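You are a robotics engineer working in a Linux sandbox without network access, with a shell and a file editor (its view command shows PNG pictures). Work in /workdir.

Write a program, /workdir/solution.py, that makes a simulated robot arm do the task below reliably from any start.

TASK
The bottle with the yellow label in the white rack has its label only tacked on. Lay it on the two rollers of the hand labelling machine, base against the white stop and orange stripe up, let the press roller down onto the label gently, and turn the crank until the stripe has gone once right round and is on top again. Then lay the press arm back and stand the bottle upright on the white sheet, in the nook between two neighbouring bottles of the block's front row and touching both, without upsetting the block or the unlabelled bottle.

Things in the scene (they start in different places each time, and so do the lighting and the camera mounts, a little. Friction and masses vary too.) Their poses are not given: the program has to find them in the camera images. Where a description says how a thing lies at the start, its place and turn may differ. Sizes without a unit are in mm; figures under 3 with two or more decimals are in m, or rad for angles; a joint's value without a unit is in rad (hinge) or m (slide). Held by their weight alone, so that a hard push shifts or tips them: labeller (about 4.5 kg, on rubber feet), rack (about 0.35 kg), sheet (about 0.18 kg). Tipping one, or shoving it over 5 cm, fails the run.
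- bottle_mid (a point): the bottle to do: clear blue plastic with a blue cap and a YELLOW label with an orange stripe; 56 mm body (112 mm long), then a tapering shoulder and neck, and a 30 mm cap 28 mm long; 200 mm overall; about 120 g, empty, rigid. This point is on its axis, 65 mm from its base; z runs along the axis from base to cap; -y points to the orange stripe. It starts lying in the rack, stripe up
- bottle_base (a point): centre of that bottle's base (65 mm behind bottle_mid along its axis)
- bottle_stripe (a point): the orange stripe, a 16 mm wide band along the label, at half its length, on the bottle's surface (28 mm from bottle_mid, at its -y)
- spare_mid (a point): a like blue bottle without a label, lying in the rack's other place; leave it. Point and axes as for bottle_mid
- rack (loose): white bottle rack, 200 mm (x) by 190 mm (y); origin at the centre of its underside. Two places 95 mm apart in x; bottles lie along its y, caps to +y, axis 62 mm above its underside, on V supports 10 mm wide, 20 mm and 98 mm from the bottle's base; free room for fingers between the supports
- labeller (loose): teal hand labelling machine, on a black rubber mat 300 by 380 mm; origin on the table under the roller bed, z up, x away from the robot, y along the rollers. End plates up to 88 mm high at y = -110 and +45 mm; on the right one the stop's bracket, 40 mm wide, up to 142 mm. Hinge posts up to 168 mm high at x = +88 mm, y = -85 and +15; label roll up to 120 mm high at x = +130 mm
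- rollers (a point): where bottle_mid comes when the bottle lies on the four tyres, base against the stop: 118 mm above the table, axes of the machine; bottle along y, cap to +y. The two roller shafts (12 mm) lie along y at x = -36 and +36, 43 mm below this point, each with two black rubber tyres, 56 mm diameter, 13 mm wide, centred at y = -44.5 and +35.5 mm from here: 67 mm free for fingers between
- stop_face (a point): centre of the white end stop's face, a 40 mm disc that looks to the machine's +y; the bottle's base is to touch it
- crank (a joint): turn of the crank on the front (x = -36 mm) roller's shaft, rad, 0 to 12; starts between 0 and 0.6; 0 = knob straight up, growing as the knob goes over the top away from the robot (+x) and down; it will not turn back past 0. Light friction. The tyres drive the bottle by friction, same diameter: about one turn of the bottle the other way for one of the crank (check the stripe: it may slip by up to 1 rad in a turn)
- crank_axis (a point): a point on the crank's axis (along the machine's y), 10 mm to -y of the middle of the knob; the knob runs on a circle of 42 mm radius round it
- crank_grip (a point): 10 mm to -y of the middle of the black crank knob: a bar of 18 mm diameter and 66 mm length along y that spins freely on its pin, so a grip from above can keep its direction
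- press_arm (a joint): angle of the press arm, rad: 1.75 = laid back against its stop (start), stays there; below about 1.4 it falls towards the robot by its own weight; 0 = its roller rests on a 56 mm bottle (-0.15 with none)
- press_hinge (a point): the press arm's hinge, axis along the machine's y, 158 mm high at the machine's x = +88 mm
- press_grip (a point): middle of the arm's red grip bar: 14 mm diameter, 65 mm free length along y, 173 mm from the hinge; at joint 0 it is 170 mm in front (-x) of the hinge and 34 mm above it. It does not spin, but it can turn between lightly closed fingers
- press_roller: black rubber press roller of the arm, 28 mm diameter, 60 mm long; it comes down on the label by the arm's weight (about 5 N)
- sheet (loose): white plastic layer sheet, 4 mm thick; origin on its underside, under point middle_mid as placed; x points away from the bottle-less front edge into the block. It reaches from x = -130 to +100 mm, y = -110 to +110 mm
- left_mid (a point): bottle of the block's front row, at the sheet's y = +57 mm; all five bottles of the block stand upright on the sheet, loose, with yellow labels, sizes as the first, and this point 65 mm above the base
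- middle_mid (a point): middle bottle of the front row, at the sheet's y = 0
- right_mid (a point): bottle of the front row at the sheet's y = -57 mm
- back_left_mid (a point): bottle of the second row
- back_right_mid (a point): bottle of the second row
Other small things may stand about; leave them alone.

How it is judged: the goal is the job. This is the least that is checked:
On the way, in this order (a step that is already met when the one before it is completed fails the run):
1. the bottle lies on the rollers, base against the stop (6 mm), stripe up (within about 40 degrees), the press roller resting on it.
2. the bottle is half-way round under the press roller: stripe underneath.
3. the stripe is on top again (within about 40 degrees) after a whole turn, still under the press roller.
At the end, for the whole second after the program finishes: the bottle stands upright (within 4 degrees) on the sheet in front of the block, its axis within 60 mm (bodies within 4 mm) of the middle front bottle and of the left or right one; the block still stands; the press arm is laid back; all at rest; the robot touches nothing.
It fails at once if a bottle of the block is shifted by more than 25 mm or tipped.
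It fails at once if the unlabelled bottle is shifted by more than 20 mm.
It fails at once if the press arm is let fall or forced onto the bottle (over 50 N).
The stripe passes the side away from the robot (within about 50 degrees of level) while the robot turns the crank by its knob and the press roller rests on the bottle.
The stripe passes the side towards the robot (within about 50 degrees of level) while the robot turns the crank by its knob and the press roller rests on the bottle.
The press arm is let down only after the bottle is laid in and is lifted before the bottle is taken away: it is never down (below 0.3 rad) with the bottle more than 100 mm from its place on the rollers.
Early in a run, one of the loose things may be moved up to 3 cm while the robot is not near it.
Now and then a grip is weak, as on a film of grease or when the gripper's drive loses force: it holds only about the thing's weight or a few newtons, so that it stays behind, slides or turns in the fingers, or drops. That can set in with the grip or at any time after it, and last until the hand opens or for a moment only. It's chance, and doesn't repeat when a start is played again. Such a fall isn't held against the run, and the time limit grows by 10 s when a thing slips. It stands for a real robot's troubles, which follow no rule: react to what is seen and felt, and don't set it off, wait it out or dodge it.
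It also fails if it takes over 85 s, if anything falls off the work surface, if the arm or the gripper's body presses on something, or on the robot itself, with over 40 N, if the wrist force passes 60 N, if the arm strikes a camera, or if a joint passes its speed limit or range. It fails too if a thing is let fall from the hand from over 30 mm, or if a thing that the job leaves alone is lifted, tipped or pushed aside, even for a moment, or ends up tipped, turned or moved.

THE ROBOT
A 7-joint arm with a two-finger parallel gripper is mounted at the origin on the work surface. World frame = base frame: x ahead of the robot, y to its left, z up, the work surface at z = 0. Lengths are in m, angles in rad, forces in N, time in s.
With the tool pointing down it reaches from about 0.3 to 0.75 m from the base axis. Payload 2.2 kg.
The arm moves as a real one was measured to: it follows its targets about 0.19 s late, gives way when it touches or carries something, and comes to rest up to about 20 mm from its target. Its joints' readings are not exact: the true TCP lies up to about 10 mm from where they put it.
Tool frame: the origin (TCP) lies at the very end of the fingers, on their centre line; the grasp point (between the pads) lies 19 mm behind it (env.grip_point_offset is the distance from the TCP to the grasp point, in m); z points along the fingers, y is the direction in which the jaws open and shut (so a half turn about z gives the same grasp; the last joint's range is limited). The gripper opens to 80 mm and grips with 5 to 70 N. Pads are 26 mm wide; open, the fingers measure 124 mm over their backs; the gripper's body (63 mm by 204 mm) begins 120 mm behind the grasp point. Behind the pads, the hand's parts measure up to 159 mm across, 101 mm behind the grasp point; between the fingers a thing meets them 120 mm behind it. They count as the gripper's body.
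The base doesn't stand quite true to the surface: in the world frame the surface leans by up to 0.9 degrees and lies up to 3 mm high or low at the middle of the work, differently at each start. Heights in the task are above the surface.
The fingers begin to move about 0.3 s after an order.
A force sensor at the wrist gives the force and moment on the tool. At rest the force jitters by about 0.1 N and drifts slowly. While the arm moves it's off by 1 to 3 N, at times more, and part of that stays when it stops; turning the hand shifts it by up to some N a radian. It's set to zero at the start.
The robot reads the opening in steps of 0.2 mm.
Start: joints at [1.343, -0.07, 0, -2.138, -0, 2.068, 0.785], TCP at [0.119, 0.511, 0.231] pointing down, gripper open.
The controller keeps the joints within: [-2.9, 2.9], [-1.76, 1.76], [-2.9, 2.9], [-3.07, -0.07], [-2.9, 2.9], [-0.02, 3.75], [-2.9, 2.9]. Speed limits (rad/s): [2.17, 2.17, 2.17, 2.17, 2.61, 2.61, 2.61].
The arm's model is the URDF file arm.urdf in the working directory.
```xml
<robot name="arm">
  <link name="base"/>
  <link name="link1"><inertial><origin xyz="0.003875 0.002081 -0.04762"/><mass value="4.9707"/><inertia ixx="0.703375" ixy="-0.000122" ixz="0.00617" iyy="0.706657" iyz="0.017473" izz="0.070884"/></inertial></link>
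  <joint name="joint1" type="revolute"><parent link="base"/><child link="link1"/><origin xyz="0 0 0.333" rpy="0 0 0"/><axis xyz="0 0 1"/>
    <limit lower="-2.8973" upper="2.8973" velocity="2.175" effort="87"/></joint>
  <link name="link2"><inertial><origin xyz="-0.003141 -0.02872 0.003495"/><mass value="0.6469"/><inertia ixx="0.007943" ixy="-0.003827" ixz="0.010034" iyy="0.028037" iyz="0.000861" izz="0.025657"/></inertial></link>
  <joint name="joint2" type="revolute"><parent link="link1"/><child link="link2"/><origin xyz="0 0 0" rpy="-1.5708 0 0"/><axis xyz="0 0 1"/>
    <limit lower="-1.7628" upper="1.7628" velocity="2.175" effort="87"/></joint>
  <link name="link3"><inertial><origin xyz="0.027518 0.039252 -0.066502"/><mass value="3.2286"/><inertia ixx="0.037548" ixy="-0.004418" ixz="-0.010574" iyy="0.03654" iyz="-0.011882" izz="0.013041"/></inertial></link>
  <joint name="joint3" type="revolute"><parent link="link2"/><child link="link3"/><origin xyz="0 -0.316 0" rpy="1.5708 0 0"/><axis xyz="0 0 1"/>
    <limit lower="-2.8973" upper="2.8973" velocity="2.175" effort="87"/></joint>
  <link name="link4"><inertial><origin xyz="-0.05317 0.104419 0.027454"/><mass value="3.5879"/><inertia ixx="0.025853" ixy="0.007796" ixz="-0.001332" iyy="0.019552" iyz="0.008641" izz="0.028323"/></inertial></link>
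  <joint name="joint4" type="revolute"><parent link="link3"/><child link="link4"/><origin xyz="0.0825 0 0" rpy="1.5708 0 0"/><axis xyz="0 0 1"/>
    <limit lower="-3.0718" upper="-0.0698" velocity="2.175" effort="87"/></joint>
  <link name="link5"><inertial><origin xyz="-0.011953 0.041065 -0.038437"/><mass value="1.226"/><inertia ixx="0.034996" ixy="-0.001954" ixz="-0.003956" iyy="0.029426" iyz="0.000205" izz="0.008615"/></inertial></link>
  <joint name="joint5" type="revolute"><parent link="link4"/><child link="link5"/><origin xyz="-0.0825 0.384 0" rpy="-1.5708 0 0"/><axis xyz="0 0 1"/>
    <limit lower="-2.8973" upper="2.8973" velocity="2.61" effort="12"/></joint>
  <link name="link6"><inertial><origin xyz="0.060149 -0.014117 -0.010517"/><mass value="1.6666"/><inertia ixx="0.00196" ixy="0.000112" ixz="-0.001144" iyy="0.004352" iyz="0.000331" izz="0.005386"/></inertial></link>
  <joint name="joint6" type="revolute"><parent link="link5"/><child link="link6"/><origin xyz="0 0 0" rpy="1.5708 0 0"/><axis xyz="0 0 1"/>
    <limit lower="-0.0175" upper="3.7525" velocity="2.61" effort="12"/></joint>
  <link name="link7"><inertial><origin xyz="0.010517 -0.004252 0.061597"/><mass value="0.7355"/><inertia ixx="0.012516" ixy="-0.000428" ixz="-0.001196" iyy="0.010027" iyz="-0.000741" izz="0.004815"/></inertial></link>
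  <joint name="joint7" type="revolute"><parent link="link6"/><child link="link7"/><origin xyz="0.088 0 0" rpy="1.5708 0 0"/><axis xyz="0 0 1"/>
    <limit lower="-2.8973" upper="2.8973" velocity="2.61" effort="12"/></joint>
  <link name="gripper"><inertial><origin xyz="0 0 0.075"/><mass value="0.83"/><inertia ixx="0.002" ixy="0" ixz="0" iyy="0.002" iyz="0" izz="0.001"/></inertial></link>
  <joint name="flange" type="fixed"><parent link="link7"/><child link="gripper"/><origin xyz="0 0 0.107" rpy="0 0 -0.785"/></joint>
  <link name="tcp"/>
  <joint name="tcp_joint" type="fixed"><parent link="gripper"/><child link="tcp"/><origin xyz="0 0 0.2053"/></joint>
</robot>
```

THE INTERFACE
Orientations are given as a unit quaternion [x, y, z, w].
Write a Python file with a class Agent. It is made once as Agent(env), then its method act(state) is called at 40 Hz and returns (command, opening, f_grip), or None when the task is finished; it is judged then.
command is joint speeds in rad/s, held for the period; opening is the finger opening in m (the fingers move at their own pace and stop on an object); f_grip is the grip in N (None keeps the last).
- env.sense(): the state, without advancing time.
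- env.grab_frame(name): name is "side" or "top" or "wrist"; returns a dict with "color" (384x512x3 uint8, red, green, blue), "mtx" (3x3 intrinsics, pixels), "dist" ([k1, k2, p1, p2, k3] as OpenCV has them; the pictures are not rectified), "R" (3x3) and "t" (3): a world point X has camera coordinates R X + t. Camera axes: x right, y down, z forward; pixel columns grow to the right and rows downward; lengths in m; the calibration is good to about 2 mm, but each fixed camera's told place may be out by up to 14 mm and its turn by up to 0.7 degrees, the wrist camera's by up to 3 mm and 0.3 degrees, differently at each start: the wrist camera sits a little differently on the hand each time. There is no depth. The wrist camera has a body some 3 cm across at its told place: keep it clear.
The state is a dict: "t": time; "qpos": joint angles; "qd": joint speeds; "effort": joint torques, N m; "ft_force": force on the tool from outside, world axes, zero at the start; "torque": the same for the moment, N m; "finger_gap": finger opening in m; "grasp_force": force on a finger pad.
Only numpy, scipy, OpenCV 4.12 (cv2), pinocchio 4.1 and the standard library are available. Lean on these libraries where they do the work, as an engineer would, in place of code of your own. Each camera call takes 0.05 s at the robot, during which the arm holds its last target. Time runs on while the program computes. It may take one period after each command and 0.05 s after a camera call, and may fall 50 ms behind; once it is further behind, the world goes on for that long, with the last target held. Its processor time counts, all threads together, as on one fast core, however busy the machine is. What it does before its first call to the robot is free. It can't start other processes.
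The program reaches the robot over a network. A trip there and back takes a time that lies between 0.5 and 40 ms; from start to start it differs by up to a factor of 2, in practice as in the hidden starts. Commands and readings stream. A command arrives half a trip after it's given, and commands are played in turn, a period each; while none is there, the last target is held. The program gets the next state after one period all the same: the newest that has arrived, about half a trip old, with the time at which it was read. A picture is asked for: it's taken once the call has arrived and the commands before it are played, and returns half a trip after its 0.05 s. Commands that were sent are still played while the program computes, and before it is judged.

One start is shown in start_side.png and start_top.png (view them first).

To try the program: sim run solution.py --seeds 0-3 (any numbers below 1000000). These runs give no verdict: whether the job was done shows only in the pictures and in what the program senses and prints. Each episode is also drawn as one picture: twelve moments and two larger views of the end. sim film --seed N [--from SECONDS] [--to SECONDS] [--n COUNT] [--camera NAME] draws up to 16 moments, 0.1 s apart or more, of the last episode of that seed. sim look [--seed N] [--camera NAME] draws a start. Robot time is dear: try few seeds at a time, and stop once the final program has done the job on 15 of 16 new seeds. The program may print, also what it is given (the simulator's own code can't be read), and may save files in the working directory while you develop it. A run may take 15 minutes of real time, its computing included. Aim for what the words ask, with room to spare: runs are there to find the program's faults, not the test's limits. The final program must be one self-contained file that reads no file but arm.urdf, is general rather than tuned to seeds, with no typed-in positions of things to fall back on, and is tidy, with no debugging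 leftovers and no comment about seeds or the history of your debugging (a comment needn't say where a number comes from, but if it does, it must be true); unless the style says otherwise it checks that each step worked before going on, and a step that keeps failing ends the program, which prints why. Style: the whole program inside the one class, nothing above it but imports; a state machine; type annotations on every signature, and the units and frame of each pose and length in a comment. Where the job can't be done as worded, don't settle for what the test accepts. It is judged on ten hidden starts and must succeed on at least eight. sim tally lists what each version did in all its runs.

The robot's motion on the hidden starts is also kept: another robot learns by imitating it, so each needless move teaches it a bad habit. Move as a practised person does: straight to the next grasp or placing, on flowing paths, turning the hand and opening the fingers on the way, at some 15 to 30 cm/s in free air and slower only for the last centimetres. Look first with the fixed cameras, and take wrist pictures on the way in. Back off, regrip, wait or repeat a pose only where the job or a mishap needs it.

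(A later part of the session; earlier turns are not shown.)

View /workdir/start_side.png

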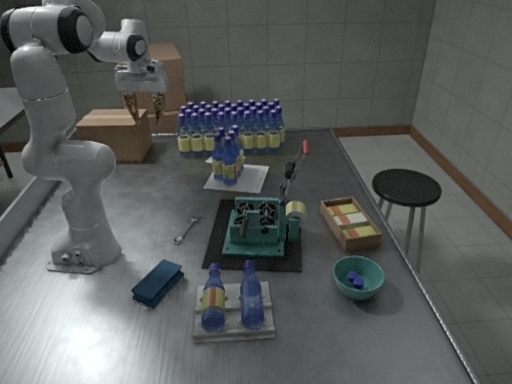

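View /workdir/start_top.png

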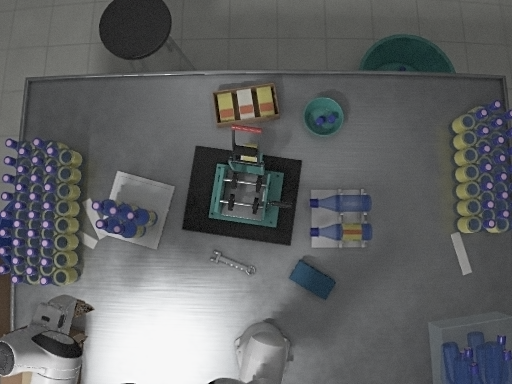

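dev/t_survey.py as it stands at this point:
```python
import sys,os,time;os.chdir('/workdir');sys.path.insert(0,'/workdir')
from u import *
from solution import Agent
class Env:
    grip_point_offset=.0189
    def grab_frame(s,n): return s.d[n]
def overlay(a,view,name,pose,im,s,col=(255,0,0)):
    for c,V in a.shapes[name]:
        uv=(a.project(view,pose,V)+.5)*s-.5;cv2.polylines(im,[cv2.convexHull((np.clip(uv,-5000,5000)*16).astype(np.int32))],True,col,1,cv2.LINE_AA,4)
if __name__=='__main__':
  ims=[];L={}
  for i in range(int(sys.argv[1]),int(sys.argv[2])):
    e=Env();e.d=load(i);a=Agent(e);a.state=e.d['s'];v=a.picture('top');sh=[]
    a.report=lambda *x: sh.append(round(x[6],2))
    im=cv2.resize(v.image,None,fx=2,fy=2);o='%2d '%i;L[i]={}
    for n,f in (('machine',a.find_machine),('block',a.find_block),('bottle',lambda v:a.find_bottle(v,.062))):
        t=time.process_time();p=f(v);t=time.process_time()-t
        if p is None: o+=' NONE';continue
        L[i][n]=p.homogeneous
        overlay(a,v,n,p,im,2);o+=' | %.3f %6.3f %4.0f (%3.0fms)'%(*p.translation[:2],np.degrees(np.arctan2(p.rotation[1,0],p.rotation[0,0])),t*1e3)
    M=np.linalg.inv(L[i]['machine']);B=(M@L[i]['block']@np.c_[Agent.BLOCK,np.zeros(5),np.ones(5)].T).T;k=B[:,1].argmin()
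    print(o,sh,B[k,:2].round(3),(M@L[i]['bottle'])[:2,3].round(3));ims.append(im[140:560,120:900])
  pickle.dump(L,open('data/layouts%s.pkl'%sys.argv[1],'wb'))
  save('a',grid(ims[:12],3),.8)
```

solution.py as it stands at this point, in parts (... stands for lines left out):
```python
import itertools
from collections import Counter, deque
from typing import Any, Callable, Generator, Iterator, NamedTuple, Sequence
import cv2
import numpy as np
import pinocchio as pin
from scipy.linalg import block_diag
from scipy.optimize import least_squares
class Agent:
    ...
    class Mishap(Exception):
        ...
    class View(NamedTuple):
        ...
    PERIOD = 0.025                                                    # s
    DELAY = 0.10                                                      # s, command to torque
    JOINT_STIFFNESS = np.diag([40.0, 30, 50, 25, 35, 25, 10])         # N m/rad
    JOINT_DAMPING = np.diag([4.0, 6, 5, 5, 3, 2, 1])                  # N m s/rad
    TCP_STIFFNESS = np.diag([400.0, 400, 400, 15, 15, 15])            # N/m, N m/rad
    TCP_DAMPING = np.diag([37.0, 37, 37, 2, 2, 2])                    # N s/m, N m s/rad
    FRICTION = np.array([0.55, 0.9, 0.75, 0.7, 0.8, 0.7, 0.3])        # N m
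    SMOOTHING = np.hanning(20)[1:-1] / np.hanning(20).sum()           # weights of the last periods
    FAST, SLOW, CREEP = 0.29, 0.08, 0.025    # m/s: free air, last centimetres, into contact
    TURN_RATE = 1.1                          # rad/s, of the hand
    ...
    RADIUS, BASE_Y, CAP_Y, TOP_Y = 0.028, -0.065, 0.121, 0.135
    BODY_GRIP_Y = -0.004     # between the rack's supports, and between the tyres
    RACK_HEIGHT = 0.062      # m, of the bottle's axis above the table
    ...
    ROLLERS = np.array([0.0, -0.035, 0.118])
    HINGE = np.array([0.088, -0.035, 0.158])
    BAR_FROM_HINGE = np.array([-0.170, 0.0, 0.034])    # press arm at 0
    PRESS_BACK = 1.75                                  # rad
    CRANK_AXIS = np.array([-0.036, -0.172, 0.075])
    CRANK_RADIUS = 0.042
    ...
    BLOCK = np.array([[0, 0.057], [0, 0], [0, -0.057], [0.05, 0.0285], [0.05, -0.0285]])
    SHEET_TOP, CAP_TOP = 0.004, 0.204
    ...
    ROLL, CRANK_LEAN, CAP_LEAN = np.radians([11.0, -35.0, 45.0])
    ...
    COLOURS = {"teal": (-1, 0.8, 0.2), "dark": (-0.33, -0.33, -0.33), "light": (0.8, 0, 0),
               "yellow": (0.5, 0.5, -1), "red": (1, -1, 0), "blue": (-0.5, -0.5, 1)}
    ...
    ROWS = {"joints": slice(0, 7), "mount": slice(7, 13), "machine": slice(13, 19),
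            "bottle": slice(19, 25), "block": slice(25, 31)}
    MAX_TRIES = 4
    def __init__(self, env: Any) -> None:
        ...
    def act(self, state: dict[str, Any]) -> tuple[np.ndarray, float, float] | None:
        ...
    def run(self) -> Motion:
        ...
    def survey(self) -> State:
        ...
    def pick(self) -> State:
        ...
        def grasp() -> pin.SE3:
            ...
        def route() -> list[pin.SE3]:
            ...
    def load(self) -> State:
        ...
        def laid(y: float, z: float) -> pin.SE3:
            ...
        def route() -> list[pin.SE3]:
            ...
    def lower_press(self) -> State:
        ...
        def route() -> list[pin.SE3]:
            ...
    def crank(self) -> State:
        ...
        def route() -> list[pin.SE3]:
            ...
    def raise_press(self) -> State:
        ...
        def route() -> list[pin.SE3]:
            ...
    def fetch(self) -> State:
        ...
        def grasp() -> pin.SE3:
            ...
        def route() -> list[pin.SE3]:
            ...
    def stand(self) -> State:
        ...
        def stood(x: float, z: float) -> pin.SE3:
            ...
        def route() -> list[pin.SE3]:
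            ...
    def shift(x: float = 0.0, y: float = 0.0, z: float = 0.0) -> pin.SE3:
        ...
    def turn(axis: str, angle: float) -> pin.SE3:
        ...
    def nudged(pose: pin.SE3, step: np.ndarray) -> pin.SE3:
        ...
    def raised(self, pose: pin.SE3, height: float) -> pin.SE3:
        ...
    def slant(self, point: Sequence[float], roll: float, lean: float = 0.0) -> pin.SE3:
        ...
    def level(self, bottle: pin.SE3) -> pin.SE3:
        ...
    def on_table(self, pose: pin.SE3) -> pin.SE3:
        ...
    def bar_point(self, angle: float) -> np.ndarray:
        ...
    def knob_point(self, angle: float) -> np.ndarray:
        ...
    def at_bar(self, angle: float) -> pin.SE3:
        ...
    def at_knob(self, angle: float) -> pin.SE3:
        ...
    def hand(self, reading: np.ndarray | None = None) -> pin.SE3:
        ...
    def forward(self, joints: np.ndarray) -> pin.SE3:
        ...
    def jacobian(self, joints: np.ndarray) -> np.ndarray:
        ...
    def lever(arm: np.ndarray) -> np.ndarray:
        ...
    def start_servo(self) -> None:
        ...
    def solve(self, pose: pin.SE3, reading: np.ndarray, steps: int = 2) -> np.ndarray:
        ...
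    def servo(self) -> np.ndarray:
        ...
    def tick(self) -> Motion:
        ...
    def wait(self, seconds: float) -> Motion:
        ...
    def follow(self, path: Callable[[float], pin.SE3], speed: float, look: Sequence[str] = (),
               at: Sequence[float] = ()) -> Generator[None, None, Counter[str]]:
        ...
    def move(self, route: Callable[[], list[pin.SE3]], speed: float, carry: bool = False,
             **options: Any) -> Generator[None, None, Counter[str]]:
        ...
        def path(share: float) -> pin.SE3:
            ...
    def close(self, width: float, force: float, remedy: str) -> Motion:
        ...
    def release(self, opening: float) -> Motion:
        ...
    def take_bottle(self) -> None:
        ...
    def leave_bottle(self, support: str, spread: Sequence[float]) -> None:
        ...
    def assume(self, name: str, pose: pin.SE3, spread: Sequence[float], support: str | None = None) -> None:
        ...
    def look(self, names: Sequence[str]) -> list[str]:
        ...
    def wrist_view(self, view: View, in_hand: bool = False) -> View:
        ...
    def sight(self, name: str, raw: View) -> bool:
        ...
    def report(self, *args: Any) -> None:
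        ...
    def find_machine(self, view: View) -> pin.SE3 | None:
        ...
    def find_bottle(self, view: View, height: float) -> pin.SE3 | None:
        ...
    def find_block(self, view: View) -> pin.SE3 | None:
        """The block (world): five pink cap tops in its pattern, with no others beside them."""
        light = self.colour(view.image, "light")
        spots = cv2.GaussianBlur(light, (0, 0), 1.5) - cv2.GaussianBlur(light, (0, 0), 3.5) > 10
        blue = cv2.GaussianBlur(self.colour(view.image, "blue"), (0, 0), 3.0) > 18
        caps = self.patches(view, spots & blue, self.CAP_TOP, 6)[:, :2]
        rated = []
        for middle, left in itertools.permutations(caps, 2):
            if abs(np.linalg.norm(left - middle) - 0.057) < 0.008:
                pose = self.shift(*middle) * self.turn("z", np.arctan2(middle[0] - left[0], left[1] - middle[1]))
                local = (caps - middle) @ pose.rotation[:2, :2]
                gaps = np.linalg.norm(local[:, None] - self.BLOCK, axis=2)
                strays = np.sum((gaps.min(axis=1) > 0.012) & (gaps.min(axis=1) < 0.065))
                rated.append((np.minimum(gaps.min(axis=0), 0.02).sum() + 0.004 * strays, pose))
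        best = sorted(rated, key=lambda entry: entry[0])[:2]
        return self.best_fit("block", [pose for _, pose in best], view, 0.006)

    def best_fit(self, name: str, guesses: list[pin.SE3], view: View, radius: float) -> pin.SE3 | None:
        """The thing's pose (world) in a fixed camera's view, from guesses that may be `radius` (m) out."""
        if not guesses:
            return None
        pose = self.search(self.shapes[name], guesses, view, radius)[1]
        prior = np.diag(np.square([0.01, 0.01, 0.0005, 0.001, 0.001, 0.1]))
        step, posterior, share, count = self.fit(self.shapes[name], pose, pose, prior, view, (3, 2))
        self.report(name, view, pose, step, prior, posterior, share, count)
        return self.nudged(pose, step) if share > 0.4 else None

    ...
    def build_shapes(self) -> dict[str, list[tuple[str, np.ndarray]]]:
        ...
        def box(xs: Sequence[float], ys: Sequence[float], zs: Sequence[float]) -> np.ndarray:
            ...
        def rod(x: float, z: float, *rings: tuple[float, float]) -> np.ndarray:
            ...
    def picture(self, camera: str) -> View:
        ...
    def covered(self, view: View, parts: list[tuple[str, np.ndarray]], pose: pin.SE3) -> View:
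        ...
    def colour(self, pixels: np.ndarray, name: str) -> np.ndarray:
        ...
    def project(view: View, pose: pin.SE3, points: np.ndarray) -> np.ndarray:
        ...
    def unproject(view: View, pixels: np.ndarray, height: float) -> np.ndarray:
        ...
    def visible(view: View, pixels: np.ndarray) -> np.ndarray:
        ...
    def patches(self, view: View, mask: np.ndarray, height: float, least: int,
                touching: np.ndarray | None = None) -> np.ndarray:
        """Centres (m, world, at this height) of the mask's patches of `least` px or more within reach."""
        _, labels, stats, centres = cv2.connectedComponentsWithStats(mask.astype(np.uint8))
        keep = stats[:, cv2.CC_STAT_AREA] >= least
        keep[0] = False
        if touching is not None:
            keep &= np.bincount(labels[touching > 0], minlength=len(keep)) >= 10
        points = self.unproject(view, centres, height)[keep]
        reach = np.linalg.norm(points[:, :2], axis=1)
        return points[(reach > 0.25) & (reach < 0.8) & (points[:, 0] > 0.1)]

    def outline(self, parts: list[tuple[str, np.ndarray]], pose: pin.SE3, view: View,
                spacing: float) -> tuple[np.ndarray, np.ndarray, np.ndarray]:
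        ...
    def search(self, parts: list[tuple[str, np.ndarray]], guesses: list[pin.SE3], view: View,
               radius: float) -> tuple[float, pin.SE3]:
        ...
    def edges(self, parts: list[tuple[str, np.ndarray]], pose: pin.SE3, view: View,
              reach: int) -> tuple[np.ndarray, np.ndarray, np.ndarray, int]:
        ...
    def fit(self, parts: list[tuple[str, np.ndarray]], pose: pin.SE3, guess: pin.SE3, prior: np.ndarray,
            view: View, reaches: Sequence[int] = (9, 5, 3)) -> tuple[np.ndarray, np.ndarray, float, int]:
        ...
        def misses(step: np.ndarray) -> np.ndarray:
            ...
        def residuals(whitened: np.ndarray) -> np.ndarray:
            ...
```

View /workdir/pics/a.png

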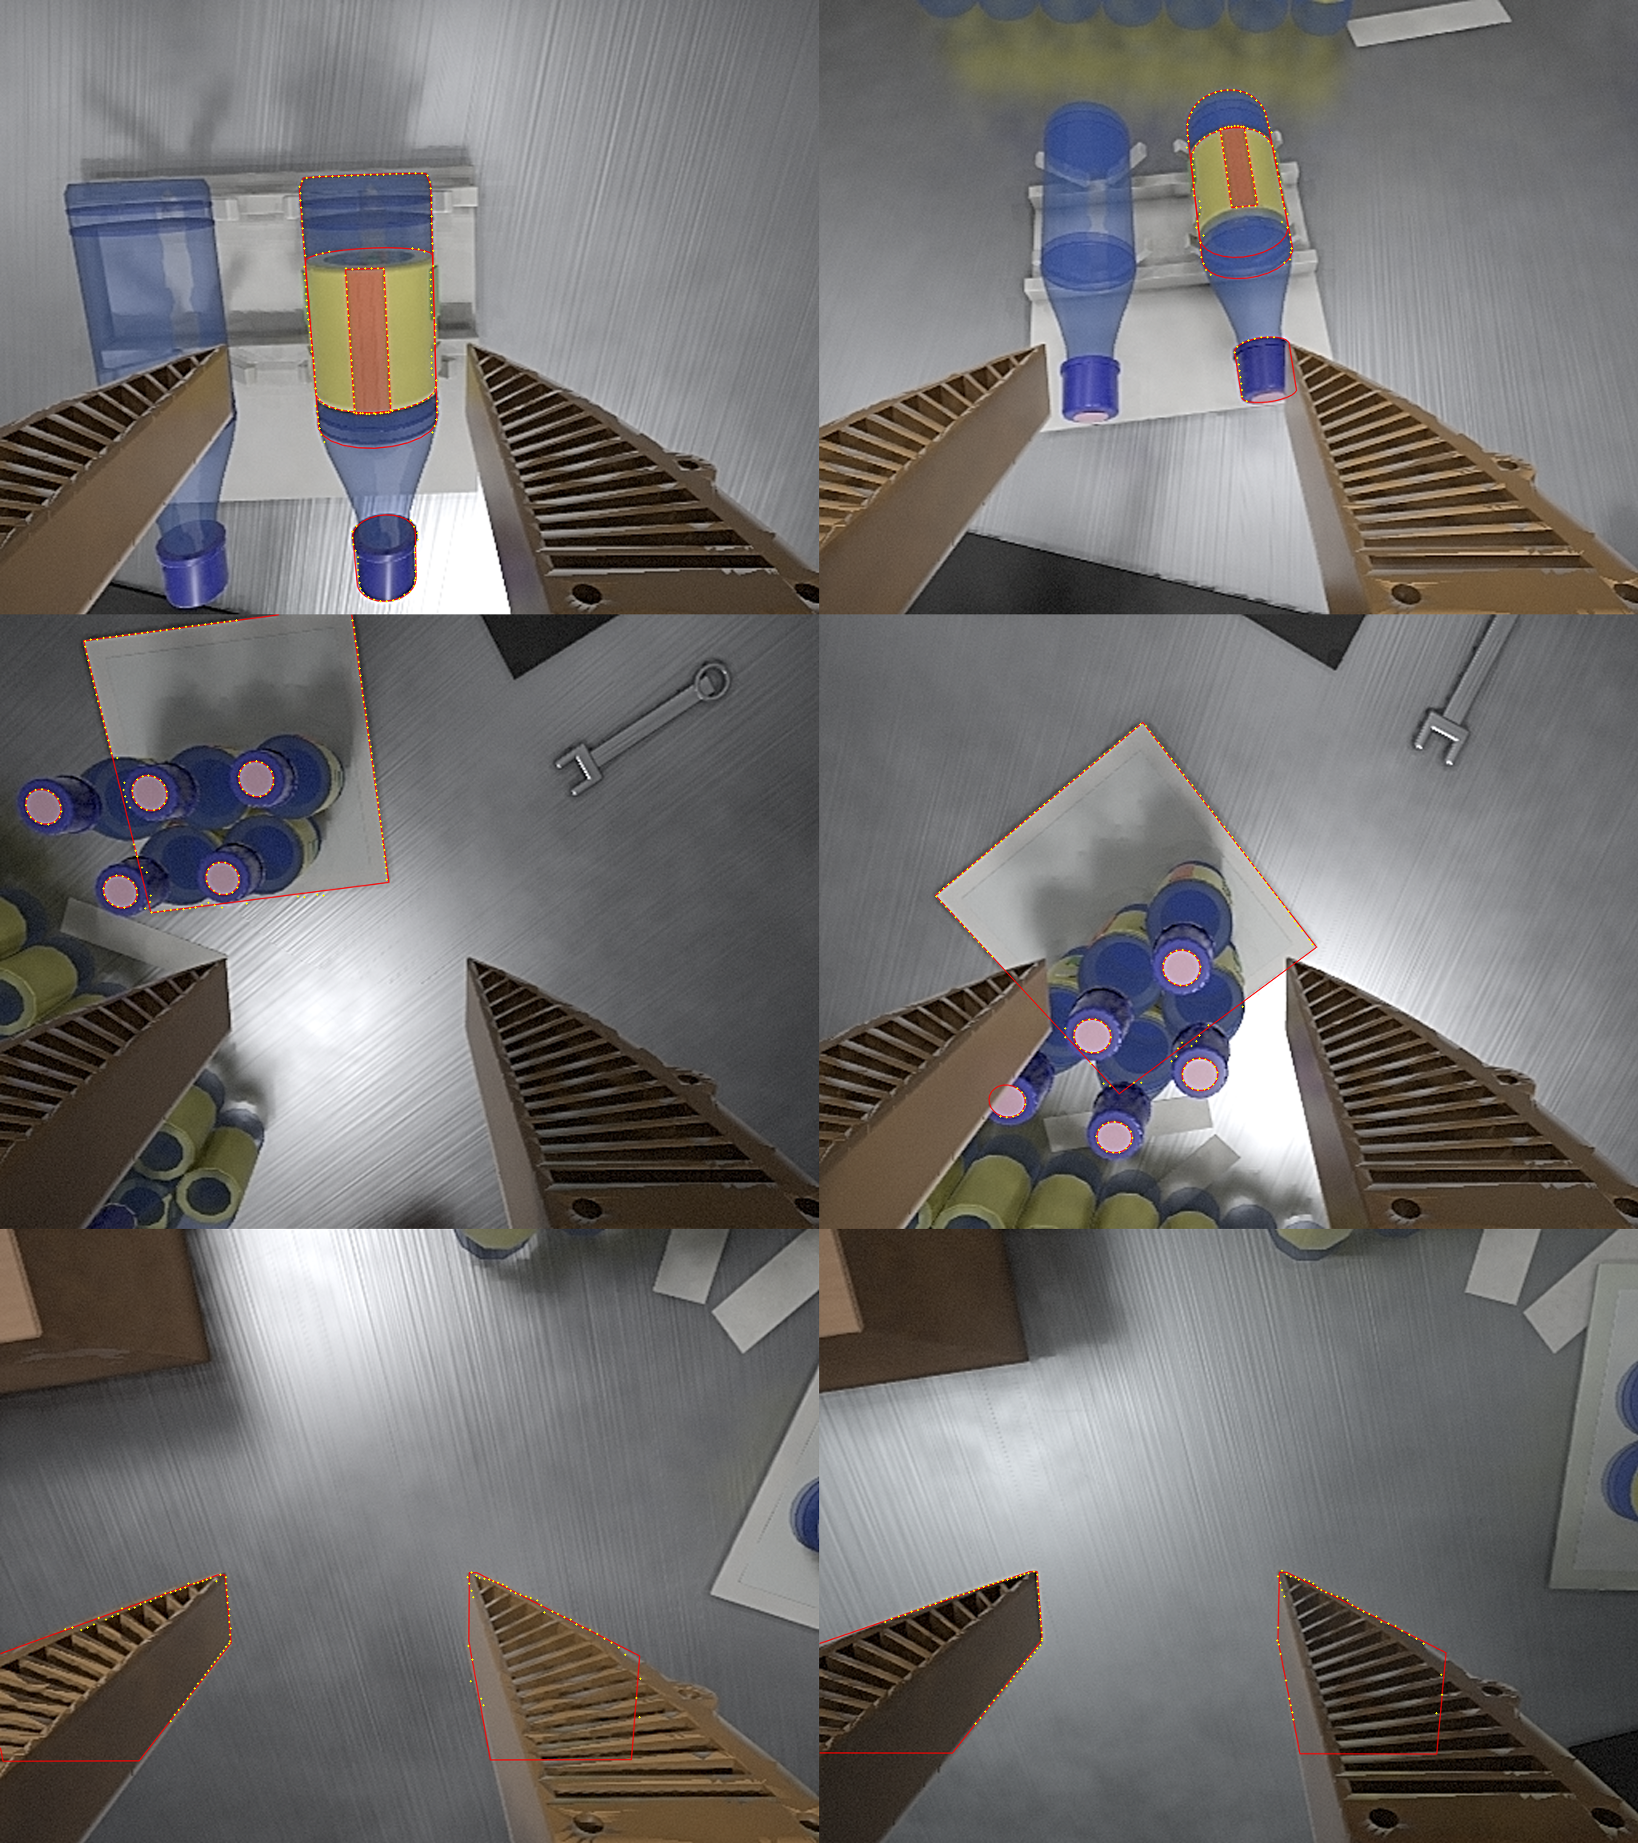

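```bash
cd /workdir; python3 - <<'E'
s=open('/workdir/solution.py').read()
s=s.replace('''        """Centres (m, world, at this height) of the mask's patches of `least` px or more within reach."""''','''        """Centres (m, world, at this height) of the mask's patches of `least` px or more."""''')
s=s.replace('''        points = self.unproject(view, centres, height)[keep]
        reach = np.linalg.norm(points[:, :2], axis=1)
        return points[(reach > 0.25) & (reach < 0.8) & (points[:, 0] > 0.1)]
''','''        return self.unproject(view, centres, height)[keep]

    @staticmethod
    def reachable(point: np.ndarray) -> bool:
        """Whether the point (m, world) lies ahead of the robot and within its reach."""
        return bool(point[0] > 0.1 and 0.25 < np.linalg.norm(point[:2]) < 0.8)
''')
s=s.replace("if abs(np.linalg.norm(left - middle) - 0.057) < 0.008:","if abs(np.linalg.norm(left - middle) - 0.057) < 0.008 and self.reachable(middle):")
s=s.replace("for middle, left in itertools.permutations(caps, 2):","for middle, left in itertools.permutations(caps, 2):")
s=s.replace('''        if not guesses:
            return None''','''        guesses = [guess for guess in guesses if self.reachable(guess.translation)]
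        if not guesses:
            return None''')
s=s.replace("[0.01, 0.01, 0.0005, 0.001, 0.001, 0.1]","[0.01, 0.01, 0.007, 0.005, 0.005, 0.1]").replace("prior, view, (3, 2))","prior, view, (4, 3, 2))")
s=s.replace("        return self.nudged(pose, step) if share > 0.4 else None","        return self.nudged(pose, step * [1, 1, 0, 0, 0, 1]) if share > 0.3 else None")
s=s.replace("(gaps.min(axis=1) < 0.065))","(gaps.min(axis=1) < 0.12))").replace("key=lambda entry: entry[0])[:2]","key=lambda entry: entry[0])[:1]")
open('/workdir/solution.py','w').write(s)
E
OMP_NUM_THREADS=1 python3 dev/t_survey.py 0 24
```

View /workdir/pics/a.png

```text
 0  | 0.516  0.007   -8 ( 30ms) | 0.472  0.431  148 ( 17ms) | 0.460 -0.445   10 ( 21ms) [0.44, 1.0, 0.57] [-0.125  0.362] [ 0.008 -0.456]
 1  | 0.486  0.110    3 ( 28ms) | 0.456  0.480  166 ( 13ms) | 0.541 -0.312  -10 ( 23ms) [0.63, 1.0, 0.53] [-0.026  0.317] [ 0.032 -0.424]
 2  | 0.553  0.039   -5 ( 28ms) | 0.454  0.378   29 ( 14ms) | 0.459 -0.441  -30 ( 22ms) [0.52, 0.54, 0.53] [-0.096  0.283] [-0.051 -0.486]
 3  | 0.562  0.005   -0 ( 38ms) | 0.526  0.361  158 ( 17ms) | 0.509 -0.378   -3 ( 23ms) [0.37, 0.9, 0.61] [-0.06   0.303] [-0.051 -0.384]
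 4  | 0.532  0.083   -7 ( 28ms) | 0.388  0.460  144 ( 16ms) | 0.372 -0.279  -20 ( 21ms) [0.62, 1.0, 0.47] [-0.215  0.308] [-0.116 -0.378]
 5  | 0.521  0.048   -4 ( 28ms) | 0.538  0.393  157 ( 15ms) | 0.463 -0.332  -20 ( 24ms) [0.73, 1.0, 0.46] [-0.026  0.291] [-0.03  -0.383]
 6  | 0.480  0.085    1 ( 29ms) | 0.427  0.431  162 ( 15ms) | 0.482 -0.301   10 ( 24ms) [0.37, 1.0, 0.45] [-0.068  0.293] [-0.003 -0.386]
 7  | 0.556  0.092   -6 ( 38ms) | 0.416  0.465  156 ( 17ms) | 0.506 -0.434  -20 ( 23ms) [0.58, 1.0, 0.38] [-0.196  0.301] [ 0.005 -0.529]
 8  | 0.496  0.045   -5 ( 27ms) | 0.490  0.442  144 ( 14ms) | 0.590 -0.397  -10 ( 23ms) [0.68, 1.0, 0.49] [-0.072  0.346] [ 0.134 -0.431]
 9  | 0.567  0.043    5 ( 28ms) | 0.524  0.412  148 ( 15ms) | 0.607 -0.351    2 ( 23ms) [0.49, 0.72, 0.57] [-0.044  0.327] [ 0.003 -0.395]
10  | 0.534  0.014   -7 ( 28ms) | 0.490  0.388  143 ( 15ms) | 0.520 -0.407   20 ( 23ms) [0.42, 1.0, 0.42] [-0.118  0.316] [ 0.038 -0.42 ]
11  | 0.509  0.025   -7 ( 27ms) | 0.496  0.367  162 ( 13ms) | 0.408 -0.387   10 ( 22ms) [0.7, 1.0, 0.42] [-0.068  0.281] [-0.047 -0.422]
12  | 0.517  0.075   -7 ( 28ms) | 0.512  0.411  146 ( 16ms) | 0.565 -0.333   10 ( 22ms) [0.53, 1.0, 0.47] [-0.071  0.283] [ 0.096 -0.4  ]
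Traceback (most recent call last):
  File "/workdir/dev/t_survey.py", line 22, in <module>
    print(o,sh,B[k,:2].round(3),(M@L[i]['bottle'])[:2,3].round(3));ims.append(im[140:560,120:900])
                                   ~~~~^^^^^^^^^^
KeyError: 'bottle'
```

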